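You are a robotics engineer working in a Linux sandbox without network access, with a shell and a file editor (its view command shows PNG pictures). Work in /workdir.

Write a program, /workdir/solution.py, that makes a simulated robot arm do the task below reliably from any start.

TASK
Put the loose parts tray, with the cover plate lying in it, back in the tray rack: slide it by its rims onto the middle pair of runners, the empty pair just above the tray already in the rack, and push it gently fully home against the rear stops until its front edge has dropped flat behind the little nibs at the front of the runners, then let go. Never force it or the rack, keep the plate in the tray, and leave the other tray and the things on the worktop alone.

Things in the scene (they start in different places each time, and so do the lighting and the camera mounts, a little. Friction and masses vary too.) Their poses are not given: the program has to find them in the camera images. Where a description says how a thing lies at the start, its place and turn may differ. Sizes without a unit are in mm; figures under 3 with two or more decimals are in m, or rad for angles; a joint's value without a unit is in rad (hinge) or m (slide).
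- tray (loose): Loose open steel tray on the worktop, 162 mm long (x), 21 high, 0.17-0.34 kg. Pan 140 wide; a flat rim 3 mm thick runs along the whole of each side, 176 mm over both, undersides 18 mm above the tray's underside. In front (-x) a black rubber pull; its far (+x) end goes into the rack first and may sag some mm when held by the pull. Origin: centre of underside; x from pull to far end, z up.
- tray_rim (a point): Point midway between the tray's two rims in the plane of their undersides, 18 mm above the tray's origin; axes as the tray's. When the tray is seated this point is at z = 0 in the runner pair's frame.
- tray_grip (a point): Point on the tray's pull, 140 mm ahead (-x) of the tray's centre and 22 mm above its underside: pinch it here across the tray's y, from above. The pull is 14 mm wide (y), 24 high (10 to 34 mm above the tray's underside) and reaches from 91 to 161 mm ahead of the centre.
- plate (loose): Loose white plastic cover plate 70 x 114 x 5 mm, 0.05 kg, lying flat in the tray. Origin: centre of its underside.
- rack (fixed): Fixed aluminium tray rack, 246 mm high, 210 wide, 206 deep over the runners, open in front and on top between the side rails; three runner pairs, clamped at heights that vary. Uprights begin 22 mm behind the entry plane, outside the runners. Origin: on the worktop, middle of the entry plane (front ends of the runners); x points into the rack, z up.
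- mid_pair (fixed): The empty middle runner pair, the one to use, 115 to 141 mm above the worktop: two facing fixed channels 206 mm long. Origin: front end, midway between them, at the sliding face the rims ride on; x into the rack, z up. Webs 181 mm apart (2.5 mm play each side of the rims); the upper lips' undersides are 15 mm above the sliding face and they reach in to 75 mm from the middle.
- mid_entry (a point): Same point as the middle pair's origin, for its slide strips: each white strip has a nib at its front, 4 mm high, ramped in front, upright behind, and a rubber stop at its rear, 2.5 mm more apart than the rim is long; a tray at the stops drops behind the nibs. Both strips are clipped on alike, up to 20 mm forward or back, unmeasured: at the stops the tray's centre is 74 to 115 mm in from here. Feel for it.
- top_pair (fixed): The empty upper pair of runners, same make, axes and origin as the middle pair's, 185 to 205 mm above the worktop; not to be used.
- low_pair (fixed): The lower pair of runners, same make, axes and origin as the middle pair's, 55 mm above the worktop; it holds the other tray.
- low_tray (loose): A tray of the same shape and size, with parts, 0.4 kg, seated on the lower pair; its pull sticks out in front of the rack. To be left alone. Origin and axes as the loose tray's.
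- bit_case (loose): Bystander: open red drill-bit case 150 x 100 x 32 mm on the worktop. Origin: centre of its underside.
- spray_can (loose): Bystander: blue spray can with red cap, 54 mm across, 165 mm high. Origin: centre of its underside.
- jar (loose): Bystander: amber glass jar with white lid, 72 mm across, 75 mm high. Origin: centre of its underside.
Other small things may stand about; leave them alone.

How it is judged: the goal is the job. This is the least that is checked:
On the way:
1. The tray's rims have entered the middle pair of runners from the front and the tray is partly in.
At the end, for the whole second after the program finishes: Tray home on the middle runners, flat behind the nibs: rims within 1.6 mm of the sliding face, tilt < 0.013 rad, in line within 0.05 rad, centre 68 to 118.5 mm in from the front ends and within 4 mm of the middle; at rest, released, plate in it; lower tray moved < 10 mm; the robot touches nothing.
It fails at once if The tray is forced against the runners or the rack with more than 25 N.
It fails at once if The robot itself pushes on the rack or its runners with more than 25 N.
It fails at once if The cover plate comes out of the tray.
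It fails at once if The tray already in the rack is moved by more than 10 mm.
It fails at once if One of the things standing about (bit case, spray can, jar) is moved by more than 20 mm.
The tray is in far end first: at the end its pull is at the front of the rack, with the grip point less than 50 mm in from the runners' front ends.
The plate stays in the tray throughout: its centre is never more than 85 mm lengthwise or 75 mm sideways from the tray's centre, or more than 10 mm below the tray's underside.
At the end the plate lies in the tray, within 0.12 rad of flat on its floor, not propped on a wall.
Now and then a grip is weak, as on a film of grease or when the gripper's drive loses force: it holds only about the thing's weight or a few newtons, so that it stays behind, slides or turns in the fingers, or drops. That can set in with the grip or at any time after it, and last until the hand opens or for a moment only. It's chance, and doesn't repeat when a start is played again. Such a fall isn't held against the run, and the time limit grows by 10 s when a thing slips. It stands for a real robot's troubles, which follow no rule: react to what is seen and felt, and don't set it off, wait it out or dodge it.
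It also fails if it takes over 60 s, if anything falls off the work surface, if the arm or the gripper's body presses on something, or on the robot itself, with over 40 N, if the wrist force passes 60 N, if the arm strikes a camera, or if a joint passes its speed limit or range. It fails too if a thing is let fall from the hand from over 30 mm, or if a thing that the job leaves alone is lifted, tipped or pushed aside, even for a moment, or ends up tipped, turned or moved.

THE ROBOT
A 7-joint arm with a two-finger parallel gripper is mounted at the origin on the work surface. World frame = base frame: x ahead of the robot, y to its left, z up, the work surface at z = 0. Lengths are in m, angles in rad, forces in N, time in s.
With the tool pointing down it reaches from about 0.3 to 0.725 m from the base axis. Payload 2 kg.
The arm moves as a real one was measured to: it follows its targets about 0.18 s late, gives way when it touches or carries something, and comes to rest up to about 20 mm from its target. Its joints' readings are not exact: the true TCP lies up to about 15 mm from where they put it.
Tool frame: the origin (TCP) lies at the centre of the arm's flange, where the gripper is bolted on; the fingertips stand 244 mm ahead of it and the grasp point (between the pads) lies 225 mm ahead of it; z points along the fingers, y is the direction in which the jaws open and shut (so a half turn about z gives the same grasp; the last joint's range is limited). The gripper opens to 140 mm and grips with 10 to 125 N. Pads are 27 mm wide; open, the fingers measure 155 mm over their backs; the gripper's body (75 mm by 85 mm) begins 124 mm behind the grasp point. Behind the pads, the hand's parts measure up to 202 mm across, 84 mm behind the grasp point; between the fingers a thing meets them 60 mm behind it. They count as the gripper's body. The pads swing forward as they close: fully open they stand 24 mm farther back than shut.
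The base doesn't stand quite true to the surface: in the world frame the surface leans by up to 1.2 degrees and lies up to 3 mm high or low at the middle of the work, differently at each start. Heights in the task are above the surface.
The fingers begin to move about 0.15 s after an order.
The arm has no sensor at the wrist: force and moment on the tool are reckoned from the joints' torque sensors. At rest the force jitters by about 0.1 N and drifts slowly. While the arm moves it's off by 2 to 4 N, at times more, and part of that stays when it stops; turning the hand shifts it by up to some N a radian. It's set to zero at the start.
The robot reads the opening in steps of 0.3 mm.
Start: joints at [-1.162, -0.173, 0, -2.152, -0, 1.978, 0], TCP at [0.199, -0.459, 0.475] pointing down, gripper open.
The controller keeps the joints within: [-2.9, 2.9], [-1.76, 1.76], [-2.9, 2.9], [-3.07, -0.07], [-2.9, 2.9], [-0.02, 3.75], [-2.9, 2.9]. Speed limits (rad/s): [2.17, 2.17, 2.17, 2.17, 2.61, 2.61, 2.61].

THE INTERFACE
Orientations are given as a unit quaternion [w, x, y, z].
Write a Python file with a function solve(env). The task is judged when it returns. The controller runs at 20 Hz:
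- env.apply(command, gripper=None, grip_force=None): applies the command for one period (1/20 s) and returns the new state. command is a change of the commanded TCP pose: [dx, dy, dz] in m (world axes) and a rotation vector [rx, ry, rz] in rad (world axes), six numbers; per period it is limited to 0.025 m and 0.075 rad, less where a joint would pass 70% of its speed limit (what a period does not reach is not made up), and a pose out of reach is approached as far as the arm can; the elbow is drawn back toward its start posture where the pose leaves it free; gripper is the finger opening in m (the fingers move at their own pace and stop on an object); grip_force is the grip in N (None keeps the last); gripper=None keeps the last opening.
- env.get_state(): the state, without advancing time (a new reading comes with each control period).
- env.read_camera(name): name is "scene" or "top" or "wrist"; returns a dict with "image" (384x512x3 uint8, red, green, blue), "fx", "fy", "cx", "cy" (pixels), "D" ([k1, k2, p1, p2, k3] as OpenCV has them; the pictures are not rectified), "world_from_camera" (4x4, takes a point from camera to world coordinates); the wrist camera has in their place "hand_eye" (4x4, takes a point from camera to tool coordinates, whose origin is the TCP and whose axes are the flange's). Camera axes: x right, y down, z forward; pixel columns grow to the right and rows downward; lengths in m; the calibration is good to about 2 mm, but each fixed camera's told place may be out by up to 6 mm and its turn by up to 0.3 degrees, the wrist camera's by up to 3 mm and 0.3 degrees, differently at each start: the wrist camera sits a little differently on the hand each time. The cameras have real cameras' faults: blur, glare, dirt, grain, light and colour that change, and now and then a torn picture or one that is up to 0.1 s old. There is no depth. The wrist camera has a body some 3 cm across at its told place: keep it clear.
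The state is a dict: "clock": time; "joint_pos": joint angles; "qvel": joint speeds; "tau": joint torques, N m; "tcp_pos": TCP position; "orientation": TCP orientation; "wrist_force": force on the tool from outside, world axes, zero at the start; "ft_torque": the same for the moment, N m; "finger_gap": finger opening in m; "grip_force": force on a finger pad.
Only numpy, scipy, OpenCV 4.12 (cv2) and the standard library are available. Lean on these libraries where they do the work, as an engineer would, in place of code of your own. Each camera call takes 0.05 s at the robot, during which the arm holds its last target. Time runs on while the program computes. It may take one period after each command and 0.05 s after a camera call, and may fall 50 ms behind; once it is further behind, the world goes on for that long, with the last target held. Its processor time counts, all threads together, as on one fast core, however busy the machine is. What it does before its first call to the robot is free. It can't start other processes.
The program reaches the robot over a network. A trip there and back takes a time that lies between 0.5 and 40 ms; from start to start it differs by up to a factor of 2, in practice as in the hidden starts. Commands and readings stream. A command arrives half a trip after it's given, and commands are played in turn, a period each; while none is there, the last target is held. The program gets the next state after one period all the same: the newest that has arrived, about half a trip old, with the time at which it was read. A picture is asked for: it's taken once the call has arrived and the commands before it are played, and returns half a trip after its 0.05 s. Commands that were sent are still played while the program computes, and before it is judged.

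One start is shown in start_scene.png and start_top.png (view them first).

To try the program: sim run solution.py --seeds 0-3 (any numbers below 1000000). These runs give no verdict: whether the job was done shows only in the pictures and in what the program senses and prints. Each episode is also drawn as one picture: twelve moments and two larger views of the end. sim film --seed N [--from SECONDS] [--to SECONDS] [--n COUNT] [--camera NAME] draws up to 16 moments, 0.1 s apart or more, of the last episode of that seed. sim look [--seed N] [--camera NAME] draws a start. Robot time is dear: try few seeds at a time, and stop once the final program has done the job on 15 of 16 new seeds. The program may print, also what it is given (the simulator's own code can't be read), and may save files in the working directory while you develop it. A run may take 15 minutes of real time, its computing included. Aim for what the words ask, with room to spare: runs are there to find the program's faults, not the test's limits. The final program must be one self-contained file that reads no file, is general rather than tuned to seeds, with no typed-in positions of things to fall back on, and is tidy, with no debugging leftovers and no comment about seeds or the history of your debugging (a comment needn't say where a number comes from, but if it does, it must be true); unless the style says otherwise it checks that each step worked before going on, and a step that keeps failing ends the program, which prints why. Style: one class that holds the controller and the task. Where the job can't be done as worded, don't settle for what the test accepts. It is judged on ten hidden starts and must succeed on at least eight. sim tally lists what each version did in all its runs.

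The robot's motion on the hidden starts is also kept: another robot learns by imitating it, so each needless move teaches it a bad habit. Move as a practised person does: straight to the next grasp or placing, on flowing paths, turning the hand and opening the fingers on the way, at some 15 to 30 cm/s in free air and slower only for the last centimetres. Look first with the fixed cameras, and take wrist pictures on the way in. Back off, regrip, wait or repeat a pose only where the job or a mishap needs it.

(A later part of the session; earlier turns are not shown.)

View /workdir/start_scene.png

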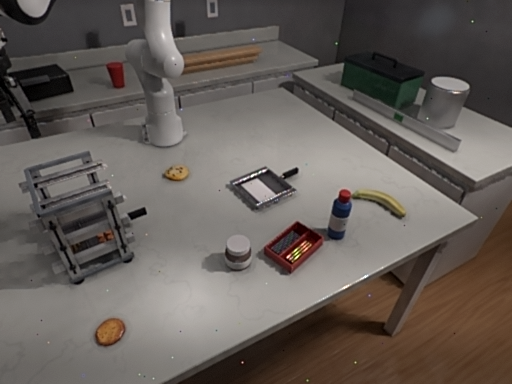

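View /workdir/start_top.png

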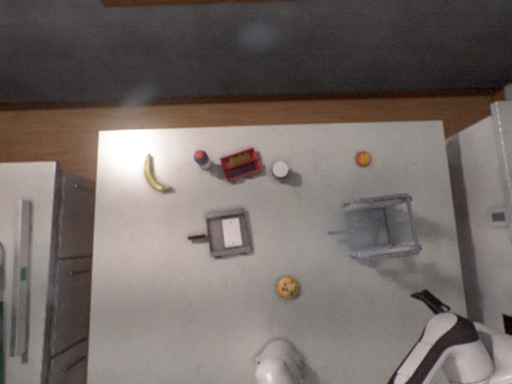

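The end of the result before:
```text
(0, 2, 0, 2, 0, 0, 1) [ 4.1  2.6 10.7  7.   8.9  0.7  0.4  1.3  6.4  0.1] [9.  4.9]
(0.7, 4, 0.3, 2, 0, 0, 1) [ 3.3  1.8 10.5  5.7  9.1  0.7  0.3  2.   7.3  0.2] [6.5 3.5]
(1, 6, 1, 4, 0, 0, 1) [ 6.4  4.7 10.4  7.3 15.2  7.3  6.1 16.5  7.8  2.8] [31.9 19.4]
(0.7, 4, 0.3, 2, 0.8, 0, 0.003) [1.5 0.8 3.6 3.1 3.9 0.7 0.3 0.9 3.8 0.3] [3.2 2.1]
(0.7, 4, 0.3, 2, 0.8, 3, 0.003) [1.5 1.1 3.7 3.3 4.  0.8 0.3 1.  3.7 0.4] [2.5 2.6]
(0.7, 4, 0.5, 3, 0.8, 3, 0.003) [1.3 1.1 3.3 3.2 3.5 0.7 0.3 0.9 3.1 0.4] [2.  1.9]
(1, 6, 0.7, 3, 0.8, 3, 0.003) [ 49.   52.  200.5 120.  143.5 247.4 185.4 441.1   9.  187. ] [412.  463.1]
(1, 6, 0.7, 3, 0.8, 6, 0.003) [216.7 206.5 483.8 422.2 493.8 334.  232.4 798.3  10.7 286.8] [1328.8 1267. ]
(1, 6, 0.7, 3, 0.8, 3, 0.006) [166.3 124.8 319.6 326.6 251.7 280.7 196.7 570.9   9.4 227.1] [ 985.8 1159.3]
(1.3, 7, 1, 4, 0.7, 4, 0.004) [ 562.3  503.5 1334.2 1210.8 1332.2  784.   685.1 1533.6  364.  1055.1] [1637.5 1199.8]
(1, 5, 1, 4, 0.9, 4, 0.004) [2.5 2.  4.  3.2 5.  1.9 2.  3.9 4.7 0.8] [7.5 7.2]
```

```bash
cd /workdir; sed -i 's/for g in \[.*\]:$/for g in [(.4,3,.3,2.5,.8,2,.003),(.3,3,.3,3,.85,2,.002),(.5,3.5,.3,2.5,.85,1,.002),(.2,2.5,.2,2.5,.85,3,.002),(.5,3,.5,3,.9,2,.002),(.5,3,.5,3,.8,2,.001),(.5,3,.5,3,1,2,.004)]:/; s/rng.uniform(.6,1.5)/rng.uniform(.6,1.9)/' dev/ctl.py; python3 dev/ctl.py
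```

```text
(0.4, 3, 0.3, 2.5, 0.8, 2, 0.003) [1.6 1.1 3.7 3.4 3.7 0.5 0.2 0.6 3.9 0.3] [2.8 2.7]
(0.3, 3, 0.3, 3, 0.85, 2, 0.002) [1.6 1.1 3.1 3.4 3.2 0.6 0.2 0.6 4.4 0.4] [2.5 2.9]
(0.5, 3.5, 0.3, 2.5, 0.85, 1, 0.002) [1.5 1.1 3.5 3.4 3.5 0.7 0.3 0.7 4.6 0.4] [2.9 2.7]
(0.2, 2.5, 0.2, 2.5, 0.85, 3, 0.002) [1.7 1.1 3.3 3.2 3.3 0.5 0.2 0.6 3.5 0.4] [3.1 3. ]
(0.5, 3, 0.5, 3, 0.9, 2, 0.002) [1.3 0.9 2.5 2.7 2.7 0.6 0.3 0.8 3.9 0.4] [1.9 2.4]
(0.5, 3, 0.5, 3, 0.8, 2, 0.001) [1.6 1.2 3.5 3.1 3.4 0.7 0.3 0.8 3.8 0.4] [2.7 2.5]
(0.5, 3, 0.5, 3, 1, 2, 0.004) [1.2 1.  1.9 2.4 2.2 0.5 0.3 0.6 4.3 0.4] [2.1 2.3]
```

```bash
cd /workdir; cat > solution.py <<'E'
"""Slide the loose parts tray into the middle runners of the tray rack.

Box models of the tray and the rack are fitted to edges in the pictures: roughly in the fixed
cameras, then closely in wrist pictures taken on the way, which also calibrate the arm's joint
readings. The hand leans back as it grips, so that its camera sees the tray's far end together
with the runners. The rear stops are found by feel.
"""
import itertools
from collections import deque
from types import SimpleNamespace

import cv2
import numpy as np
from scipy.interpolate import BSpline
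from scipy.linalg import block_diag
from scipy.spatial.transform import Rotation

cv2.setNumThreads(0)

# ---------------------------------------------------------------- poses

inv = np.linalg.inv


def pose(x=0.0, y=0.0, z=0.0, roll=0.0, pitch=0.0, yaw=0.0):
    T = np.eye(4)
    T[:3, :3] = Rotation.from_euler("xyz", [roll, pitch, yaw]).as_matrix()
    T[:3, 3] = x, y, z
    return T


def coordinates(T):
    """The arguments of pose() for T, with the yaw on the turn that suits the arm's last joint."""
    roll, pitch, yaw = Rotation.from_matrix(T[:3, :3]).as_euler("xyz")
    bearing = np.arctan2(T[1, 3], T[0, 3])
    return np.r_[T[:3, 3], roll, pitch, bearing + (yaw - bearing) % (2 * np.pi)]


def moved(T, twist):
    """T shifted, and turned about its own origin, by a twist in the parent's axes."""
    T = T.copy()
    T[:3, 3] += twist[:3]
    T[:3, :3] = Rotation.from_rotvec(twist[3:]).as_matrix() @ T[:3, :3]
    return T


def twist_between(A, B):
    """The twist that moves A to B."""
    return np.r_[B[:3, 3] - A[:3, 3], Rotation.from_matrix(B[:3, :3] @ A[:3, :3].T).as_rotvec()]


def blend(A, B, share):
    return moved(A, share * twist_between(A, B))


def place(T, points):
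    return np.asarray(points) @ T[:3, :3].T + T[:3, 3]


def twists_at(T, twists, origin):
    """Columns of twists about `origin`, restated at the origin of T and in its axes."""
    shift = twists[:3] + np.cross(twists[3:].T, T[:3, 3] - origin).T
    return np.r_[T[:3, :3].T @ shift, T[:3, :3].T @ twists[3:]]


def variances(*deviations):
    return np.diag(np.square(deviations))


def spline(points, u):
    degree = min(3, len(points) - 1)
    knots = np.r_[[0] * degree, np.linspace(0, 1, len(points) - degree + 1), [1] * degree]
    return BSpline(knots, np.array(points), degree)(u)


# ---------------------------------------------------------------- the arm

PERIOD = 0.05
LINKS = [(0, 0.333, 0), (0, 0, -1), (0, 0.316, 1), (0.0825, 0, 1),
         (-0.0825, 0.384, -1), (0, 0, 1), (0.088, 0.107, 1)]  # length, offset, sine of the twist
JOINT_FRICTION = np.array([0.68, 0.9, 0.77, 0.9, 0.72, 0.54, 0.4])
JOINT_STIFFNESS = np.diag([40.0, 30, 50, 25, 35, 25, 10])
TOOL_STIFFNESS = np.diag([400.0] * 3 + [15.0] * 3)
# The hand frame lies at the grasp point, x to the camera's side and z up along the fingers.
HAND_TOOL = pose(z=0.225, pitch=np.pi)
TOOL_HAND = inv(HAND_TOOL)


def kinematics(joints):
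    """The tool's pose and its Jacobian."""
    T, axes, origins = np.eye(4), [], []
    for (a, d, sine), angle in zip(LINKS, joints):
        cosine, c, s = 1 - abs(sine), np.cos(angle), np.sin(angle)
        T = T @ [[c, -s, 0, a], [s * cosine, c * cosine, -sine, -sine * d],
                 [s * sine, c * sine, cosine, cosine * d], [0, 0, 0, 1]]
        axes.append(T[:3, 2])
        origins.append(T[:3, 3])
    return T, np.c_[np.cross(axes, T[:3, 3] - origins), axes].T


def reachable(hand):
    """Whether the hand gets there with the elbow still bent."""
    tool = hand @ HAND_TOOL
    wrist = place(tool, [0, 0, -0.107]) - [0, 0, 0.333]
    along = wrist @ tool[:3, 2]
    return np.hypot(np.sqrt(wrist @ wrist - along ** 2) - 0.088, along) < 0.69


# ---------------------------------------------------------------- the things

GRIP_POINT = np.array([-0.14, 0, 0.022])
FAR_END = pose(0.081, 0, 0.018)  # between the rims' far ends, at their undersides
HOME_DEPTHS = 0.155, 0.196  # how far in the far end may be when it meets the stops

# A box is (x0, x1, y0, y1, z0, z1) in mm and a part number. Parts above 0 can slide:
# 1 the middle pair and 2 the top pair up and down, 3 the lower tray lengthwise.
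SLIDES = np.array([[0, 0, 0], [0, 0, 1], [0, 0, 1], [1, 0, 0]], float)
SLIDE_RANGES = np.linspace([0.113, 0.183, 0.086], [0.143, 0.207, 0.102], 61).T


def both_sides(*boxes):
    return list(boxes) + [(b[0], b[1], -b[3], -b[2], *b[4:]) for b in boxes]


def tray_boxes(part=0, z=0):
    boxes = [(-160.5, -91.5, -6.7, 6.7, 10.3, 33.7), (-81, 81, -70, 70, 0, 2),
             (-81, -79, -70, 70, 0, 21), (79, 81, -70, 70, 0, 21)]
    boxes += both_sides((-81, 81, 68, 88, 18, 21), (-81, 81, 68, 70, 0, 21))
    return [(*b[:4], b[4] + z, b[5] + z, part) for b in boxes]


def rack_boxes():
    boxes = [(172, 182, -98, 98, 234, 246, 0)]
    boxes += both_sides((22, 48, 93, 101, 15, 234, 0), (152, 178, 93, 101, 15, 234, 0),
                        (22, 178, 93, 103, 234, 246, 0), (15, 185, 93, 104, 5, 15, 0))
    for part, z in ((0, 55), (1, 0), (2, 0)):
        boxes += both_sides((0, 206, 75, 93, z + 15, z + 17, part),
                            (0, 206, 90.5, 93, z - 5, z + 17, part),
                            (0, 206, 75, 93, z - 5, z, part))
    return boxes + tray_boxes(3, 37)


def part_shifts(slides):
    return SLIDES * np.r_[0, slides][:, None]


def solid(model):
    return model.bounds + part_shifts(model.slides)[model.box_part][:, :, None]


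def build_model(boxes, step):
    """Cut the outer edges of a union of boxes into pieces about `step` long."""
    boxes = np.array(boxes, float)
    model = SimpleNamespace(bounds=boxes[:, :6].reshape(-1, 3, 2) / 1000,
                            box_part=boxes[:, 6].astype(int), slides=SLIDE_RANGES.mean(1))
    body, shifts, pieces = solid(model), part_shifts(model.slides), {}
    for box, part in zip(model.bounds, model.box_part):
        for axis, i, j in itertools.product(range(3), (0, 1), (0, 1)):
            length = box[axis, 1] - box[axis, 0]
            a, b = (k for k in range(3) if k != axis)
            faces = np.zeros((2, 3))
            faces[0, a], faces[1, b] = 2 * i - 1, 2 * j - 1
            count = round(length / step)
            for n in range(count):
                p = np.zeros(3)
                p[[axis, a, b]] = box[axis, 0] + (n + 0.5) * length / count, box[a, i], box[b, j]
                around = (p + shifts[part] + 2e-4 * np.array([[1, 1], [1, -1], [-1, 1]]) @ faces)[:, None]
                if not ((around > body[..., 0]) & (around < body[..., 1])).all(2).any():
                    pieces[(*p.round(4), part)] = p, np.eye(3)[axis] * length / count, faces, part
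    model.middle, model.span, model.faces, model.part = map(np.array, zip(*pieces.values()))
    return model


# Outlines for the first search: by height, lines (x0, x1, y0, y1) in mm and a weight.
TRAY_OUTLINE = {0.024: [(-81, -81, -80, 80, 4), (81, 81, -80, 80, 4)]
                + both_sides((-81, 81, 88, 88, 4), (-81, 81, 68, 68, 2), (-161, -91, 8, 8, 5))}
RACK_OUTLINE = {0.062: [(13, 13, -70, 70, 4), (175, 175, -70, 70, 3)] + both_sides((-67, 3, 8, 8, 5)),
                0.244: [(172, 172, -90, 90, 4), (182, 182, -98, 98, 5)]
                + both_sides((22, 178, 104, 104, 5), (22, 170, 93, 93, 2))}

# ---------------------------------------------------------------- pictures

CELL = 0.005
PLAN = np.dstack(np.meshgrid(np.arange(0.2, 0.88, CELL), np.arange(-0.5, 0.55, CELL), indexing="ij"))


def make_view(picture, camera_pose):
    grey = cv2.cvtColor(picture["image"], cv2.COLOR_RGB2GRAY)
    grain = np.median(np.abs(cv2.Laplacian(grey, cv2.CV_16S)[::3, ::3]))
    return SimpleNamespace(picture=picture, pose=camera_pose, floor=1.5 + 0.12 * grain,
                           grey=cv2.GaussianBlur(grey.astype(np.float32), (0, 0), 0.6))


def project(view, points):
    """Pixels of points given in the camera's frame."""
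    lens = view.picture
    k1, k2, p1, p2, k3 = lens["D"]
    x, y = np.moveaxis(np.clip(points[..., :2] / np.maximum(points[..., 2:], 1e-3), -1.6, 1.6), -1, 0)
    r = x * x + y * y
    gain = 1 + r * (k1 + r * (k2 + r * k3))
    return np.stack([lens["fx"] * (x * gain + 2 * p1 * x * y + p2 * (r + 2 * x * x)) + lens["cx"],
                     lens["fy"] * (y * gain + 2 * p2 * x * y + p1 * (r + 2 * y * y)) + lens["cy"]], -1)


def sample(image, pixels):
    flat = pixels.reshape(len(pixels), -1, 2).astype(np.float32)
    values = cv2.remap(image, flat, None, cv2.INTER_LINEAR, borderMode=cv2.BORDER_REPLICATE)
    return values.reshape(pixels.shape[:-1])


def plan_view(view, image, height):
    """An image of the view, redrawn as a map of the work area at a height."""
    points = np.dstack([PLAN, np.full(PLAN.shape[:2], height)])
    return sample(image, project(view, place(inv(view.pose), points)))


def candidates(views, outline, count):
    """The upright poses on the worktop at which an outline lies best on edges."""
    angles = np.arange(-36, 36) * np.pi / 36
    margin = 50
    rows, columns = PLAN.shape[:2]
    score = np.zeros((len(angles), rows, columns), np.float32)
    for height, lines in outline.items():
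        plans = [plan_view(view, view.grey, height) for view in views]
        slopes = [(cv2.Sobel(p, -1, 0, 1, scale=0.25), cv2.Sobel(p, -1, 1, 0, scale=0.25)) for p in plans]
        maps = []
        for angle in angles[:36]:
            c, s = float(np.cos(angle)), float(np.sin(angle))
            steps = [np.maximum(np.abs(gy * c - gx * s) - np.abs(gx * c + gy * s), 0) for gx, gy in slopes]
            strength = cv2.blur(sum(step / (step + 10) for step in steps), (3, 3))
            maps.append(cv2.copyMakeBorder(strength, *[margin] * 4, cv2.BORDER_CONSTANT))
        for x0, x1, y0, y1, weight in lines:
            points = np.linspace([x0, y0], [x1, y1], 2 * weight + 1)[1::2] / 1000 / CELL
            for k, angle in enumerate(angles):
                c, s = np.cos(angle), np.sin(angle)
                for i, j in (points @ [[c, s], [-s, c]] + margin + 0.5).astype(int):
                    score[k] += maps[(k + 18 * (x0 == x1)) % 36][i:i + rows, j:j + columns]
    best, poses = score.max(0), []
    for _ in range(count):
        i, j = np.unravel_index(best.argmax(), best.shape)
        poses.append(pose(*PLAN[i, j], yaw=angles[score[:, i, j].argmax()]))
        cv2.circle(best, (int(j), int(i)), 6, 0.0, -1)
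    return poses


def find_can(views):
    """Where the spray can stands: under a red cap, with blue below that."""
    score = 0
    for view in views:
        image = cv2.blur(view.picture["image"].astype(np.float32), (3, 3)) + 20
        red, green, blue = cv2.split(np.log(image / np.median(image[150:300:4, 150:350:4], axis=(0, 1))).astype(np.float32))
        for tint, height, size in ((red - np.maximum(green, blue), 0.158, 3), (blue - red, 0.115, 9)):
            score = score + cv2.blur(plan_view(view, np.clip(tint, 0, 0.5), height), (size, size))
    return PLAN[np.unravel_index(score.argmax(), score.shape)]


def hidden(points, eye, boxes):
    """Which points have one of the boxes between them and the eye."""
    ray = (eye - points).T.astype(np.float32)[:, None]
    ray[np.abs(ray) < 1e-7] = 1e-7
    start = points.T.astype(np.float32)[:, None]
    low = ((boxes[..., 0].T + 1e-4).astype(np.float32)[..., None] - start) / ray
    high = ((boxes[..., 1].T - 1e-4).astype(np.float32)[..., None] - start) / ray
    enter, leave = np.minimum(low, high).max(0), np.maximum(low, high).min(0)
    return ((enter < leave) & (leave > 0)).any(0)


def visible_pieces(view, model, T, blocker):
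    """The pieces of edge that the view should show, and how many px each moves per unit of twist."""
    to_camera = inv(view.pose) @ T
    eye = inv(to_camera)[:3, 3]
    points = model.middle + part_shifts(model.slides)[model.part]
    facing = (np.einsum("nij,nj->ni", model.faces, eye - points) > 0).sum(1)
    u, v = project(view, place(to_camera, points)).T
    fingers = 198 + 0.35 * np.maximum(np.abs(u - 256) - 55, 0) if "hand_eye" in view.picture else 380
    keep = np.flatnonzero((facing > 0) & (u > 4) & (u < 507) & (v > 3) & (v < fingers))
    keep = keep[~hidden(points[keep], eye, solid(model))]
    if blocker:
        other = inv(blocker[1]) @ T
        keep = keep[~hidden(place(other, points[keep]), place(other, eye), solid(blocker[0]) + [-0.002, 0.002])]
    points = points[keep, None]
    line = project(view, place(to_camera, points + model.span[keep, None] * np.linspace(-0.4, 0.4, 5)[:, None]))
    along = line[:, -1] - line[:, 0]
    length = np.linalg.norm(along, axis=1) + 1e-6
    normal = along[:, ::-1] * [-1, 1] / length[:, None]
    nudged = project(view, place(to_camera, points + 1e-4 * np.eye(3)))
    rate = np.einsum("nij,nj->ni", nudged - line[:, 2:3], normal) / 1e-4
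    return SimpleNamespace(line=line, normal=normal, moves=np.c_[rate, np.cross(points[:, 0], rate)],
                           weight=np.where(facing[keep] == 1, 1.0, 0.35) * np.clip(length / 6, 0, 1),
                           part=model.part[keep])


def find_steps(view, pieces, reach):
    """Offsets (px) and strengths of the best steps in brightness across each piece."""
    offsets = np.arange(-reach - 1.5, reach + 1.6, 0.5)
    pixels = pieces.line[:, :, None] + pieces.normal[:, None, None] * offsets[:, None]
    profile = sample(view.grey, pixels).mean(1)
    slope = np.abs(profile[:, 3:] - profile[:, :-3])
    left, centre, right = slope[:, :-2], slope[:, 1:-1], slope[:, 2:]
    height = np.maximum(centre - view.floor, 0) * ((centre > left) & (centre >= right))
    where = offsets[2:-3] + 0.25 + 0.25 * (right - left) / np.maximum(2 * centre - left - right, 1e-3)
    best = np.argsort(-height, axis=1)[:, :2 + reach // 2]
    height = np.take_along_axis(height, best, 1)
    return np.take_along_axis(where, best, 1), height / (height + 12)


def search(moves, where, strength, reach):
    """Random search, narrowing in, for the unit-normal parameters that lay most pieces on steps."""
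    rng = np.random.default_rng(0)
    grid = np.arange(-reach - 2, reach + 2.1, 0.5, dtype=np.float32)
    gaps = (grid[:, None, None] - where.T.astype(np.float32)) ** 2
    strength, moves = strength.T.astype(np.float32), 2 * moves.T.astype(np.float32)
    tries = np.r_[np.zeros((1, 6)), rng.standard_normal((100 * reach, 6))]
    for blur, kept, jitter in ((1.8, 30, 0.5), (1.4, 15, 0.3), (1.0, 6, 0.15), (0.8, 1, 0)):
        table = (strength * np.exp(np.maximum(gaps / np.float32(-2 * blur ** 2), -20))).max(1)
        cells = cv2.gemm(tries.astype(np.float32), moves, 1, None, 0) + np.float32(2 * reach + 4.5)
        cells = np.clip(cells, 0, len(grid) - 1).astype(np.intp)
        score = table[cells, np.arange(len(where))].sum(1) - 0.15 * (tries ** 2).sum(1)
        best = tries[np.argsort(-score)[:kept]]
        noise = rng.standard_normal((400, 6)) * (rng.random((400, 6)) < 0.5)
        tries = np.r_[best, best[rng.integers(kept, size=400)] + jitter * noise]
    return best[0]


def fit(view, model, guess, doubt, blocker=None):
    """Fit a model's pose to the edges in a view, from a guess whose twist has covariance `doubt`.

    Gives the pose, how well it matches (0 to 1), and the picture's evidence on the twist from
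    the guess, as an information matrix and vector. `blocker` is a model and pose in the way.
    """
    result = SimpleNamespace(pose=guess, match=0.0)
    root, precision, total = np.linalg.cholesky(doubt), inv(doubt), np.zeros(6)
    for coarse in (True, False):
        pieces = visible_pieces(view, model, result.pose, blocker)
        weight, moves = pieces.weight, pieces.moves
        if (weight > 0.4).sum() < 10:
            return result
        reach = int(np.clip(2.5 * np.percentile(np.linalg.norm(moves @ root, axis=1), 80), 4, 20)) if coarse else 3
        where, strength = find_steps(view, pieces, reach)
        change = np.zeros(6)
        if coarse:
            main = weight > 0.4
            change = root @ search(moves[main] @ root, where[main], strength[main] * weight[main, None], reach)
        for blur in (1.2, 0.9, 0.7, 0.6, 0.6):
            miss = where - (moves @ change)[:, None]
            belief = strength * np.exp(-miss ** 2 / (2 * blur ** 2))
            trust = weight * belief.max(1)
            pull = (belief ** 2 * miss).sum(1) / ((belief ** 2).sum(1) + 1e-9)
            info = 2 * (moves.T * trust) @ moves
            evidence = info @ (total + change) + 2 * moves.T @ (trust * pull)
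            change = np.linalg.solve(info + precision, evidence) - total
        total += change
        result.pose = guess @ moved(np.eye(4), total)
    result.match, result.info, result.evidence = trust.sum() / weight.sum(), info, evidence
    return result


def slide_votes(view, model, T, blocker):
    """How well the view agrees with each place in SLIDE_RANGES of each sliding part."""
    pieces = visible_pieces(view, model, T, blocker)
    where, strength = find_steps(view, pieces, 16)
    votes = []
    for part, (places, now) in enumerate(zip(SLIDE_RANGES, model.slides), 1):
        mine = pieces.part == part
        shift = np.outer(places - now, pieces.moves[mine, :3] @ SLIDES[part])
        belief = strength[mine] * np.exp(-(where[mine] - shift[:, :, None]) ** 2)
        votes.append((belief.max(2) * pieces.weight[mine]).sum(1))
    return np.array(votes)


def fuse(doubt, sensitivity, noise, found):
    """Kalman update by a fit: the correction, the new covariance and the squared surprise."""
    spread = sensitivity @ doubt @ sensitivity.T + noise
    scale = inv(np.eye(6) + found.info @ spread)
    gain, weighted = doubt @ sensitivity.T, scale @ found.evidence
    doubt = doubt - gain @ scale @ found.info @ gain.T
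    return gain @ weighted, (doubt + doubt.T) / 2, weighted @ spread @ weighted


# ---------------------------------------------------------------- the task

OPENING = 0.045
GRIP_FORCE = 110
APPROACH_DEPTH = -0.045  # where the carry ends and the straight slide begins
GOOD_MATCH = 0.28
FIT_NOISE = variances(4e-4, 3e-4, 6e-4, 0.002, 0.003, 0.0015)
SEARCH_MARGIN = variances(0.0015, 0.0015, 0.0015, 0.004, 0.004, 0.004)
SURVEY_DOUBT = variances(0.007, 0.007, 0.005, 0.01, 0.01, 0.025)
SLOTS = {"rack": slice(0, 6), "tray": slice(6, 12)}  # then 7 joint offsets and the camera's mount


class Mishap(Exception):
    """A step did not work, but the job can be taken up again."""


class Failure(Exception):
    """The job cannot be finished."""


class TrayRacker:
    """The arm's controller and the task."""

    def __init__(self, env):
        self.models = {"rack": build_model(rack_boxes(), 0.022), "tray": build_model(tray_boxes(), 0.018)}
        self.env = env
        self.history = deque(maxlen=24)
        self.take_state(env.get_state())
        self.gap, self.squeeze = None, None

        self.target = self.command = self.expected = self.tool
        self.stepped_at = self.looked_at = self.clock
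        self.trim, self.rubbing, self.trim_anchor = np.zeros(6), np.zeros(7), None
        self.speed, self.elapsed = 0.0, PERIOD

        self.poses, self.can = {}, None
        self.calibration = np.zeros(13)
        self.doubt = block_diag(SURVEY_DOUBT, SURVEY_DOUBT, variances(*[0.008] * 7, *[0.002] * 3, *[0.003] * 3))
        self.votes = np.zeros(SLIDE_RANGES.shape)
        self.hand_eye = np.eye(4)
        self.sightings = {"rack": 0, "tray": 0}
        self.held, self.held_doubt, self.misses = None, None, 0  # the tray's pose in the tool frame
        # Smoothed, and as the joints' readings place them: the tray, the entry, the tray in the hand.
        self.tray = self.entry = self.hold = None
        self.grip, self.nudge, self.inside = None, np.zeros(2), False

    # ------------------------------------------------------------ control

    def take_state(self, state):
        self.state, self.clock = state, state["clock"]
        self.tool, self.jacobian = kinematics(state["joint_pos"])
        self.history.append(state)

    @property
    def hand(self):
        return self.target @ TOOL_HAND

    def step(self, hand=None):
        """Steer to a hand pose for one period, making up for the joints' friction and the arm's give."""
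        target = self.target if hand is None else hand @ HAND_TOOL
        J, joint_speeds = self.jacobian, self.state["qvel"]
        to_joints = np.linalg.pinv(J)
        error = twist_between(self.tool, self.expected)

        wanted = to_joints @ (twist_between(self.target, target) + 2 * PERIOD * error)
        wanted += PERIOD * (joint_speeds - to_joints @ J @ joint_speeds)
        self.rubbing = np.clip(self.rubbing + np.clip(wanted / 0.003, -0.6, 0.6), -1, 1)
        stiffness = JOINT_STIFFNESS + J.T @ TOOL_STIFFNESS @ J
        friction = J @ np.linalg.solve(stiffness, JOINT_FRICTION * self.rubbing)

        self.trim += 3 * PERIOD * error
        centre, room = (0, (0.04, 0.1)) if self.trim_anchor is None else (self.trim_anchor, (0.004, 0.012))
        self.trim = centre + np.clip(self.trim - centre, -np.repeat(room, 3), np.repeat(room, 3))

        change = twist_between(self.command, moved(target, friction + self.trim + 0.5 * error))
        change /= max(1, np.linalg.norm(change[:3]) / 0.0245, np.linalg.norm(change[3:]) / 0.074,
                      np.abs(to_joints @ change).max() / 0.065)
        self.command = moved(self.command, change)
        self.take_state(self.env.apply(change, gripper=self.gap, grip_force=self.squeeze))

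        self.elapsed = np.clip(self.clock - self.stepped_at, PERIOD, 2 * PERIOD)
        self.expected = blend(self.expected, self.target, 1 - 0.6 ** (self.elapsed / PERIOD))
        self.target, self.stepped_at = target, self.clock
        self.update_frames(0.3)

    def comply(self, on):
        """In contact the controller may correct only a little, so that it forces nothing."""
        self.trim_anchor = self.trim.copy() if on else None

    def advance(self, limit):
        """The distance to go in this period, at a speed that makes for `limit`."""
        self.speed = min(limit, self.speed + 0.6 * self.elapsed)
        return self.speed * self.elapsed

    def follow(self, plan, cruise, arrival=0.0):
        """Follow the spline on the poses that plan() gives; yields the distance left each period."""
        start, grid = coordinates(self.hand), np.linspace(0, 1, 100)
        legs = np.diff(spline([start] + plan(), grid), axis=0) * [1, 1, 1, 0.17, 0.17, 0.17]
        lengths = np.r_[0, np.cumsum(np.linalg.norm(legs, axis=1))]
        left = lengths[-1]
        while left > 0:
            left -= self.advance(min(cruise, np.sqrt(0.7 * left + arrival ** 2), 0.025 + arrival + 3.5 * left))
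            self.step(pose(*spline([start] + plan(), np.interp(lengths[-1] - left, lengths, grid))))
            yield left
        self.speed = arrival

    def move_by(self, *shifts, cruise=0.2):
        """Move the hand on a curve through shifts (forward, up) from where it is."""
        start = coordinates(self.hand)
        ahead = np.array([np.cos(start[5]), np.sin(start[5])])
        points = [start + np.r_[forward * ahead, up, 0, 0, 0] for forward, up in shifts]
        for _ in self.follow(lambda: points, cruise):
            pass

    def load(self, newest, count):
        """The median force and moment in some past readings, at the tray's far end in the entry's axes."""
        states = list(self.history)[::-1][newest:newest + count]
        force, moment = np.split(np.median([np.r_[s["wrist_force"], s["ft_torque"]] for s in states], axis=0), 2)
        moment = moment - np.cross((self.tool @ self.hold @ FAR_END - self.tool)[:3, 3], force)
        return np.r_[force @ self.entry[:3, :3], moment @ self.entry[:3, :3]]

    # ------------------------------------------------------------ seeing

    def camera_pose(self, joints):
        tool = kinematics(joints + self.calibration[:7])[0]
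        return tool @ self.hand_eye @ moved(np.eye(4), self.calibration[7:])

    def update_frames(self, share):
        """Let the frames that the hand is steered by glide toward the latest estimates."""
        as_read = self.tool @ self.hand_eye @ inv(self.camera_pose(self.state["joint_pos"]))
        tray = as_read @ self.poses["tray"]
        entry = as_read @ self.poses["rack"] @ pose(0, *(self.nudge + [0, self.models["rack"].slides[0]]))
        self.tray = tray if share == 1 else blend(self.tray, tray, share)
        self.entry = entry if share == 1 else blend(self.entry, entry, share)
        if self.held is not None and not self.inside:
            self.hold = blend(self.hold, self.held, share)

    def fixed_views(self):
        pictures = [self.env.read_camera(name) for name in ("top", "scene")]
        return [make_view(picture, picture["world_from_camera"]) for picture in pictures]

    def wrist_view(self):
        before = self.state
        picture = self.env.read_camera("wrist")
        self.take_state(self.env.get_state())
        self.hand_eye, self.looked_at = picture["hand_eye"], self.clock
        joints = (before["joint_pos"] + self.state["joint_pos"]) / 2
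        view = make_view(picture, self.camera_pose(joints))
        view.joints, view.joint_speeds = joints, self.state["qvel"]
        return view

    def due(self, interval):
        return self.clock - self.looked_at >= interval - 0.01

    def best_fit(self, views, name, guesses):
        """The guess that matches the views best, as fitted to the first of them, and its match."""
        trials = [[fit(view, self.models[name], guess, SURVEY_DOUBT) for view in views] for guess in guesses]
        best = max(trials, key=lambda fits: sum(f.match for f in fits))
        return best[0].pose, np.mean([f.match for f in best])

    def survey(self):
        """Find the rack, the tray and the spray can with the fixed cameras."""
        for _ in range(3):
            views = self.fixed_views()
            rack, rack_match = self.best_fit(views, "rack", candidates(views, RACK_OUTLINE, 2))
            outside = [T for T in candidates(views, TRAY_OUTLINE, 5)
                       if np.linalg.norm((T - rack @ pose(0.09))[:2, 3]) > 0.15]
            tray, tray_match = self.best_fit(views, "tray", outside[:3]) if outside else (None, 0)
            if min(rack_match, tray_match) > 0.2:
                self.poses = {name: pose(*coordinates(T) * [1, 1, 0, 0, 0, 1])
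                              for name, T in (("rack", rack), ("tray", tray))}
                self.can = find_can(views)
                self.take_state(self.env.get_state())
                self.stepped_at = self.clock
                self.update_frames(1)
                return
        raise Failure("the fixed cameras do not show the rack and the tray")

    def observe(self, view, name):
        """Refine a standing thing's pose, and the arm's calibration with it, by a wrist view."""
        model, T = self.models[name], self.poses[name]
        view.pose = self.camera_pose(view.joints)
        tool, J = kinematics(view.joints)
        sensitivity = np.zeros((6, 25))
        sensitivity[:, SLOTS[name]] = np.eye(6)
        sensitivity[:, 12:19] = -twists_at(T, J, tool[:3, 3])
        sensitivity[:, 19:] = -twists_at(T, block_diag(*[view.pose[:3, :3]] * 2), view.pose[:3, 3])
        mistiming = 0.035 * sensitivity[:, 12:19] @ view.joint_speeds
        noise = FIT_NOISE + np.outer(mistiming, mistiming)
        blocker = None
        if self.held is not None:
            blocker = self.models["tray"], view.pose @ inv(self.hand_eye) @ self.held
        found = fit(view, model, T, sensitivity @ self.doubt @ sensitivity.T + noise + SEARCH_MARGIN, blocker)
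        if found.match < GOOD_MATCH:
            return False
        correction, doubt, surprise = fuse(self.doubt, sensitivity, noise, found)
        if surprise > 30:
            self.doubt[SLOTS[name], SLOTS[name]] += SEARCH_MARGIN
            return False
        self.doubt = doubt
        self.doubt[SLOTS[name], SLOTS[name]] += 0.1 * FIT_NOISE
        self.calibration += correction[12:]
        for key, slot in SLOTS.items():
            self.poses[key] = self.poses[key] @ moved(np.eye(4), correction[slot])
        if name == "rack" and self.held is None:
            self.votes += slide_votes(view, model, found.pose, blocker)
            model.slides = SLIDE_RANGES[range(3), self.votes.argmax(1)]
        self.sightings[name] += 1
        return True

    def observe_held(self, view):
        """Track the tray in the hand; it can turn about the pinch and slide between the pads."""
        camera = view.pose @ inv(self.hand_eye)
        pinch = twists_at(np.eye(4), np.eye(6), GRIP_POINT)
        self.held_doubt += pinch @ variances(5e-4, 1e-4, 3e-4, 5e-4, 0.003, 5e-4) @ pinch.T
        slip = pinch @ variances(0.003, 0.001, 0.002, 0.003, 0.025, 0.003) @ pinch.T
        blocker = (self.models["rack"], self.poses["rack"]) if self.inside else None
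        found = fit(view, self.models["tray"], camera @ self.held, self.held_doubt + slip, blocker)
        self.misses = self.misses + 1 if found.match < GOOD_MATCH else 0
        if not self.misses:
            correction, doubt, surprise = fuse(self.held_doubt, np.eye(6), FIT_NOISE, found)
            if surprise > 15:
                correction, doubt, _ = fuse(self.held_doubt + slip, np.eye(6), FIT_NOISE, found)
            self.held, self.held_doubt = self.held @ moved(np.eye(4), correction), doubt

    def grip_shift(self):
        """How far the pull has moved from where the hand was meant to hold it, in the tray's axes."""
        return place(self.grip @ HAND_TOOL @ self.held, GRIP_POINT) - GRIP_POINT

    def watch(self, interval, rack=False):
        """Take a wrist picture if one is due, and raise a Mishap if the tray has slipped."""
        if self.state["finger_gap"] < 0.008:
            raise Mishap("the tray slipped out of the fingers")
        if not self.due(interval) and not self.misses:
            return
        view = self.wrist_view()
        self.observe_held(view)
        turn = twist_between(np.eye(4), self.grip @ HAND_TOOL @ self.held)[4]
        if self.misses > 1 or abs(turn) > 0.12 or (np.abs(self.grip_shift()) > [0.025, 0.012, 0.014]).any():
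            raise Mishap("the tray slipped in the fingers")
        if rack and not self.misses:
            self.observe(view, "rack")

    # ------------------------------------------------------------ planning

    def hand_at(self, depth, height, pitch=0.0):
        """The hand's pose that puts the held tray's far end at a depth and height in the runners."""
        return self.entry @ pose(depth, 0, height, pitch=pitch) @ inv(self.hold @ FAR_END) @ TOOL_HAND

    def far_end(self):
        """The pose of the held tray's far end in the entry's frame."""
        return inv(self.entry) @ self.tool @ self.held @ FAR_END

    def choose_grip(self):
        """Lean the hand back as far as the arm's reach allows; with less lean, pinch nearer the pan."""
        before_rack = self.entry @ pose(APPROACH_DEPTH - 0.025, 0, 0.007) @ inv(FAR_END)
        for lean in np.radians(np.arange(36, -1, -2)):
            forward = np.interp(lean, np.radians([20, 32]), [0.02, 0])
            self.grip = pose(*GRIP_POINT + [forward, 0, 0], pitch=-lean) @ pose(z=0.008)
            beside_can = np.linalg.norm(place(self.tray @ self.grip, [0, 0, 0.12])[:2] - self.can) < 0.12
            if not beside_can and all(reachable(T @ self.grip)
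                                      for T in (self.tray, pose(z=0.06) @ self.tray, before_rack)):
                return

    def way_down(self):
        grasp = coordinates(self.tray @ self.grip)
        return [grasp + [0, 0, 0.07, 0, 0, 0], grasp]

    def way_in(self, start, rack):
        """Over the rack, past its front so that the camera sees into it, and down to the pull."""
        above, grasp = self.way_down()
        front = coordinates(rack @ pose(-0.10, 0, 0.33, pitch=-0.5))
        front[:2] += 0.3 * (above[:2] - front[:2]) * [1, 0]
        rise = start + (front - start) * [0, 0.2, 1.2, 0, 0, 0.2]
        over = start + (front - start) * [0.7, 0.6, 1.3, 0, 0.7, 0.75]
        near = above + (front - above) * [0.15, 0.15, 0.5, 0, 0, 0.15]
        return [rise, over, front, near, above, grasp]

    def way_to_rack(self, start, swerve):
        """Up, clear of the rack's front and the lower tray's pull, and into line with the runners."""
        far = inv(self.entry) @ pose(*start) @ HAND_TOOL @ self.hold @ FAR_END
        depth = far[0, 3] + 0.088 * abs(far[0, 1])
        back = np.r_[self.entry[:2, 0] * min(0, -0.06 - depth), 0, 0, 0, 0]
        end = coordinates(self.hand_at(APPROACH_DEPTH, 0.007))
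        lined_up = coordinates(self.hand_at(np.clip(depth / 2, -0.14, APPROACH_DEPTH - 0.03), 0.007))
        lift = start + back + (end - start) * [0, 0, 0.55, 0, 0, 0]
        high = start + back + (lined_up - start - back) * [0.3, 0.3, 1, 1, 1, 0.3]
        high[:2] += swerve
        return [lift, high, lined_up, end]

    def choose_swerve(self, start):
        """The least sideways bend of the carry that keeps the tray clear of the spray can."""
        away = self.entry[:2, 1] * -np.sign(place(inv(self.entry), [*self.can, 0])[1])
        to_tray = inv(HAND_TOOL @ self.hold)
        clearances = []
        for bend in (0, 0.03, 0.06, 0.09, 0.12):
            path = spline([start] + self.way_to_rack(start, bend * away), np.linspace(0, 1, 15))
            can = np.array([place(to_tray @ inv(pose(*p)), [*self.can, p[2]])[:2] for p in path])
            gaps = np.linalg.norm(np.maximum(np.abs(can) - [0.081, 0.088], 0), axis=1) - 0.027
            clearances.append((min(gaps[2:].min(), 0.03, gaps[0] - 0.002), -bend))
        return -max(clearances)[1] * away

    # ------------------------------------------------------------ the steps

    def reach_for_pull(self, first):
        """Bring the open fingers round the pull, looking at the rack and the tray on the way."""
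        self.choose_grip()
        self.gap, self.squeeze = OPENING, GRIP_FORCE
        self.sightings["tray"] = 0
        start, rack = coordinates(self.hand), self.poses["rack"]
        plan = (lambda: self.way_in(start, rack)) if first else self.way_down
        for left in self.follow(plan, 0.3):
            if left > 0.015 and self.due(0.2):
                for name in ("rack", "tray"):
                    if self.in_view(name) and (name == "tray" or not self.in_view("tray") or self.sightings["rack"] < 5):
                        self.observe(self.wrist_view(), name)
                        break
            if left < 0.04 and not self.sightings["tray"]:
                raise Mishap("the wrist camera does not show the tray where it should be")
        for _ in range(20):
            if np.linalg.norm((self.tool @ TOOL_HAND - self.tray @ self.grip)[:3, 3]) < 0.005:
                return
            self.step(self.tray @ self.grip)
        raise Mishap("the hand did not get to the pull")

    def in_view(self, name):
        centre = {"rack": [0.04, 0, 0.1], "tray": [0, 0, 0.02]}[name]
        x, y, z = place(inv(self.camera_pose(self.state["joint_pos"])) @ self.poses[name], centre)
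        return abs(x) < 0.7 * z and -0.72 * z < y < -0.03 * z

    def close_fingers(self):
        self.gap = 0.0
        self.comply(True)
        for _ in range(30):
            self.step(self.tray @ self.grip)
            gaps = [s["finger_gap"] for s in list(self.history)[-3:]]
            if gaps[-1] < 0.03 and np.ptp(gaps) < 4e-4:
                break
        if not 0.009 < self.state["finger_gap"] < 0.018:
            raise Mishap("the fingers did not close on the pull")
        self.hold = self.held = inv(self.target) @ self.tray
        self.held_doubt, self.misses = variances(0.002, 0.003, 0.002, 0.01, 0.01, 0.015), 0

    def carry(self):
        self.comply(False)
        start = coordinates(self.hand)
        swerve = self.choose_swerve(start)
        self.doubt[:6, :6] += variances(5e-4, 5e-4, 0.001, 0.001, 0.002, 0.001)
        for left in self.follow(lambda: self.way_to_rack(start, swerve), 0.22, arrival=0.04):
            self.watch(0.25, rack=left < 0.04)

    def enter(self):
        """Put the rims' far ends into the channels, feeling for their front edges."""
        depth = APPROACH_DEPTH
        for attempt in range(5):
            rest, waited = self.load(0, 5), 0
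            while True:
                _, side, height = self.far_end()[:3, 3]
                astray = max(abs(side) / 0.001, abs(height - 0.007) / 0.002)
                waiting = astray > 1 and -0.014 < depth < -0.002 and waited < 30
                waited += waiting
                depth += self.advance(0.004 if waiting else 0.04)
                self.step(self.hand_at(depth, 0.007))
                if depth < -0.025:
                    rest = self.load(0, 6)
                elif depth > 0 and self.trim_anchor is None:
                    self.comply(True)
                push = self.load(0, 3) - rest
                if self.blocked(push, 4.0):
                    break
                if self.far_end()[0, 3] > 0.012:
                    return depth, rest
                self.watch(0.2, rack=True)
            lever = push[5] / -push[0]
            self.nudge += [-0.002 * np.sign(lever), 0] if abs(lever) > 0.04 else [0, 0.003 * (-1) ** attempt * (attempt + 1)]
            print(f"blocked at the entry, at {lever * 1000:.0f} mm to the side")
            clear = self.far_end()[0, 3] - 0.016
            while depth > clear:
                depth -= 0.003
                self.step(self.hand_at(depth, 0.007))
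            self.comply(False)
            for _ in range(6):
                self.step(self.hand_at(depth, 0.007))
                self.watch(0.15, rack=True)
            self.speed = 0.0
        raise Failure("the tray does not go into the runners")

    def blocked(self, push, limit):
        """Whether the tray meets resistance: some force with the arm falling behind, or much force."""
        lag = (self.expected @ self.hold @ FAR_END - self.tool @ self.hold @ FAR_END)[:3, 3] @ self.entry[:3, 0]
        return (-push[0] > limit and lag > 0.002) or lag > 0.012 or np.linalg.norm(push[:3]) > 2.5 * limit

    def sliding_pose(self, depth):
        """Past the nibs the far end comes down onto the strips, while the front stays above the nibs."""
        share = np.interp(depth, [0.05, 0.15], [0, 1])
        return self.hand_at(depth, 0.007 - 0.0065 * share, 0.03 * share)

    def slide_home(self, depth, rest):
        """Slide the tray in until it is felt to meet the stops."""
        self.inside = True
        offset = twist_between(self.sliding_pose(depth), self.hand)
        slid = self.grip_shift()[0]
        while True:
            reached = self.far_end()[0, 3]
            ahead = max(HOME_DEPTHS[0] - 0.004 - reached - 0.25 * self.speed, 0)
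            depth += self.advance(min(0.11, np.sqrt(0.028 ** 2 + 0.4 * ahead)))
            offset *= 0.85
            self.step(moved(self.sliding_pose(depth), offset))
            at_stops = self.far_end()[0, 3] > HOME_DEPTHS[0] - 0.006
            if self.blocked(self.load(0, 3) - rest, 4.5 if at_stops else 6.0):
                if at_stops:
                    return depth
                raise Mishap("the tray sticks in the runners")
            if at_stops and slid - self.grip_shift()[0] > 0.005:
                return depth
            if reached > HOME_DEPTHS[1] + 0.012:
                raise Mishap("the stops were not felt")
            if reached < HOME_DEPTHS[0] - 0.015:
                rest += 0.1 * (self.load(4, 5) - rest)
                slid = self.grip_shift()[0]
            self.watch(0.3, rack=True)

    def lower_behind_nibs(self, depth):
        """Keep the tray lightly against the stops and let its front edge down."""
        stop = (inv(self.entry) @ self.tool @ self.hold @ FAR_END)[0, 3]
        for share in np.linspace(0, 1, 11)[1:]:
            eased = np.interp(share, [0, 0.4], [depth, stop + 0.001])
            self.step(self.hand_at(eased, 0.0005 - 0.0015 * share, 0.03 - 0.036 * share))
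        for _ in range(4):
            self.step()

    def open_fingers(self):
        self.gap = OPENING
        for _ in range(30):
            self.step()
            if self.state["finger_gap"] > 0.026:
                break
        else:
            raise Failure("the fingers do not open")
        if self.held is not None:
            self.poses["tray"] = self.camera_pose(self.state["joint_pos"]) @ inv(self.hand_eye) @ self.held
        self.held, self.speed = None, 0.0

    def check_home(self):
        """See that the tray lies flat on the strips, far enough in."""
        for _ in range(4):
            view = self.wrist_view()
            rack = fit(view, self.models["rack"], self.poses["rack"], SEARCH_MARGIN, (self.models["tray"], self.poses["tray"]))
            tray = fit(view, self.models["tray"], self.poses["tray"], 4 * SEARCH_MARGIN, (self.models["rack"], rack.pose))
            if min(rack.match, tray.match) > GOOD_MATCH:
                seen = inv(rack.pose @ pose(z=self.models["rack"].slides[0])) @ tray.pose
                depth, side, _ = (seen @ FAR_END)[:3, 3]
                rise = place(seen, [-0.1, 0, 0.018])[2]
                report = f"centre {depth * 1000 - 81:.1f} mm in, {side * 1000:.1f} mm aside, front {rise * 1000:.1f} mm up"
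                if depth > HOME_DEPTHS[0] - 0.005 and rise < 0.0026:
                    return report
            self.step()
        raise Mishap("the tray is not seen to lie flat behind the nibs")

    def run(self):
        self.survey()
        self.reach_for_pull(True)
        self.close_fingers()
        self.carry()
        depth = self.slide_home(*self.enter())
        self.lower_behind_nibs(depth)
        self.open_fingers()
        print(self.check_home())
        self.comply(False)
        self.move_by((-0.015, 0.03), (-0.05, 0.06))


def solve(env):
    try:
        TrayRacker(env).run()
    except (Failure, Mishap) as failure:
        print(f"stopped: {failure}")
E
cat > dev/t3.py <<'E'
import sys,time,os; sys.path[:0]=['dev','.']
from solution import *; from common import load0
np.set_printoptions(precision=3,suppress=True,linewidth=170)
class E:
    def __init__(s,d): s.d=d
    def get_state(s): return s.d['state']
    def read_camera(s,c): return s.d[c]
for s in range(12):
    r=TrayRacker(E(load0(s))); t=time.process_time(); r.survey(); t=time.process_time()-t; r.choose_grip()
    st=coordinates(r.hand); P=spline([st]+r.way_in(st,r.poses['rack']),np.linspace(0,1,200))
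    B=solid(r.models['rack']); cl=[];cc=[]
    for p in P:
        H=inv(r.poses['rack'])@pose(*p); pts=place(H,[[x,y,z] for x in(-.015,.015) for y,z in ((.078,0.005),(-.078,0.005),(0,-.02),(.1,.084),(-.1,.084))])
        cl.append(np.linalg.norm(np.maximum(np.maximum(B[None,:,:,0]-pts[:,None],pts[:,None]-B[None,:,:,1]),0),axis=2).min())
    r.hold=inv(r.grip@HAND_TOOL); r.target=r.tray@r.grip@HAND_TOOL; st=coordinates(r.hand); sw=r.choose_swerve(st)
    C=spline([st]+r.way_to_rack(st,sw),np.linspace(0,1,100)); c2=[];c3=[]
    for p in C:
        T=pose(*p)@inv(r.grip); pts=place(inv(r.poses['rack'])@T,[[.081,y,z] for y in np.linspace(-.088,.088,20) for z in (0,.02)])
        c2.append(np.linalg.norm(np.maximum(np.maximum(B[None,:,:,0]-pts[:,None],pts[:,None]-B[None,:,:,1]),0),axis=2).min())
        c3.append(np.linalg.norm(np.maximum(np.abs(place(inv(T),[*r.can,0])[:2])-[.081,.088],0))-.027)
    print(s,round(t,2),coordinates(r.poses['rack'])[[0,1,5]],coordinates(r.poses['tray'])[[0,1,5]],'can',r.can,'lean',round(np.degrees(-coordinates(r.grip)[4])),'clr',np.array([min(cl),min(c2),c3[0],min(c3)]),sw,'reach',all(reachable(pose(*p)) for p in P),all(reachable(pose(*p)) for p in C), round(np.linalg.norm(np.diff(P[:,:3],axis=0),axis=1).sum()/np.linalg.norm(P[0,:3]-P[-1,:3]),2))
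E
python3 dev/t3.py
cat > dev/run.py <<'E'
import pickle,os,time,traceback,numpy as np
src=open('/workdir/solution.py').read(); S={'__name__':'sol'}; exec(compile(src,'solution.py','exec'),S)
CFG=eval(open('/workdir/dev/cfg.txt').read())
def solve(env):
    LOG=[];FITS=[];PICS=[];EV=[]; Base=S['TrayRacker']; fit0=S['fit']; me={}
    class Env:
        def __init__(s): s.t0=None
        def get_state(s): return env.get_state()
        def read_camera(s,n):
            p=env.read_camera(n); PICS.append(p); p['id']=len(PICS)-1; return p
        def apply(s,c,gripper=None,grip_force=None):
            r=me['r']; f=me.get('fault')
            if f:
                if s.t0 is None and r.held is not None and eval(f['when'],dict(r=r,phase=me['phase'],np=np)): s.t0=r.clock; print('%.2f FAULT'%r.clock,f)
                if s.t0 is not None and not f.get('done'):
                    if r.clock-s.t0>f['dur'] or gripper>0.02: f['done']=True
                    else: gripper,grip_force=f['gap'],f['force']
            return env.apply(c,gripper=gripper,grip_force=grip_force)
    def fit(view,model,guess,doubt,blocker=None):
        t=time.process_time(); f=fit0(view,model,guess,doubt,blocker)
        FITS.append(dict(t=me['r'].clock,pic=view.picture['id'],cam=view.pose,name='rack' if len(model.bounds)>12 else 'tray',guess=guess,doubt=doubt,pose=f.pose,match=f.match,slides=model.slides.copy(),cpu=time.process_time()-t,phase=me['phase'],blocker=None if blocker is None else blocker[1],joints=getattr(view,'joints',None),qv=getattr(view,'joint_speeds',None),info=getattr(f,'info',None))); return f
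    S['fit']=fit
    fuse0=S['fuse']
    def fuse(*a):
        o=fuse0(*a); FITS[-1].setdefault('surprise',o[2]); return o
    S['fuse']=fuse
    class R(Base):
        def __init__(s,e): me['r']=s; me['phase']='init'; Base.__init__(s,e)
        def step(s,hand=None):
            Base.step(s,hand); LOG.append(dict(state=s.state,phase=me['phase'],**{k:None if getattr(s,k) is None else np.copy(getattr(s,k)) for k in('tool','target','expected','command','trim','entry','tray','hold','held','calibration','grip')}))
    def wrap(n):
        def f(s,*a,**k):
            me['phase']=n; EV.append('%s@%.1f'%(n,s.clock)); o=getattr(Base,n)(s,*a,**k)
            if n=='survey':
                key=int(abs(PICS[0]['world_from_camera'][0,3])*1e6); me['key']=key
                if CFG.get('fault'): me['fault']=dict(CFG['fault'])
            if n=='carry' and 'nudge' in CFG and not me.get('n'): s.nudge+=CFG['nudge']; me['n']=1
            return o
        setattr(R,n,f)
    for n in('survey','reach_for_pull','close_fingers','carry','enter','slide_home','lower_behind_nibs','open_fingers','check_home','set_down','find_tray_again','recover'):
        if hasattr(Base,n): wrap(n)
    S['TrayRacker']=R
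    try: S['solve'](Env())
    except Exception: print(traceback.format_exc())
    finally:
        S['TrayRacker']=Base; S['fit']=fit0; S['fuse']=fuse0
        r=me['r']; print(' '.join(EV),'end@%.1f'%r.clock); print('lean',np.degrees(-S['coordinates'](r.grip)[4]).round(),'slides',r.models['rack'].slides.round(4),r.sightings)
        n=len([f for f in os.listdir('/workdir/data') if f.startswith('r_')])
        pickle.dump(dict(log=LOG,fits=FITS,pics=PICS,votes=r.votes,can=r.can),open('/workdir/data/r_%03d_%d.pkl'%(n,me.get('key',0)),'wb')); print('log',n,me.get('key'))
E
echo '{}' > dev/cfg.txt
```

```text
0 0.84 [ 0.45  -0.066  4.469] [0.634 0.145 4.594] can [ 0.795 -0.045] lean 20 clr [0.079 0.045 0.103 0.103] [-0.  0.] reach True True 1.19
1 0.59 [ 0.562 -0.161  4.748] [0.415 0.148 4.978] can [0.705 0.245] lean 36 clr [0.081 0.045 0.191 0.12 ] [-0. -0.] reach True True 1.29
2 0.56 [ 0.427 -0.252  4.508] [0.527 0.224 5.067] can [0.735 0.31 ] lean 36 clr [0.028 0.045 0.11  0.11 ] [-0.  0.] reach True True 1.2
3 0.6 [ 0.606 -0.131  4.918] [0.542 0.114 5.121] can [0.73  0.265] lean 36 clr [0.088 0.045 0.118 0.116] [-0. -0.] reach True True 1.29
4 0.33 [ 0.681 -0.033  4.531] [0.499 0.082 4.693] can [0.76 0.23] lean 0 clr [0.068 0.029 0.158 0.011] [-0.089  0.016] reach True True 1.39
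5 0.35 [ 0.499 -0.212  4.614] [0.629 0.157 5.016] can [0.765 0.225] lean 36 clr [0.079 0.045 0.035 0.035] [-0.  0.] reach True True 1.21
6 0.44 [ 0.641 -0.075  4.681] [0.59  0.088 4.8  ] can [0.79  0.005] lean 30 clr [0.072 0.017 0.079 0.032] [-0.  0.] reach True True 1.29
7 0.36 [ 0.636 -0.125  4.603] [0.431 0.16  4.719] can [ 0.73 -0.03] lean 30 clr [ 0.076  0.045  0.21  -0.027] [-0.  0.] reach True True 1.32
8 0.49 [ 0.515 -0.138  4.879] [0.505 0.233 4.395] can [ 0.76 -0.01] lean 24 clr [0.076 0.045 0.214 0.148] [-0. -0.] reach True True 1.19
9 0.68 [ 0.6   -0.12   4.873] [0.626 0.178 5.029] can [ 0.735 -0.005] lean 36 clr [0.077 0.045 0.1   0.031] [-0.03  -0.005] reach True True 1.23
10 0.65 [ 0.608 -0.244  4.559] [0.485 0.256 4.534] can [0.765 0.3  ] lean 28 clr [0.078 0.045 0.153 0.12 ] [-0.  0.] reach True True 1.27
11 0.59 [ 0.425 -0.009  4.519] [0.558 0.152 4.736] can [ 0.77 -0.06] lean 36 clr [0.08  0.019 0.154 0.154] [-0.  0.] reach True True 1.2
```

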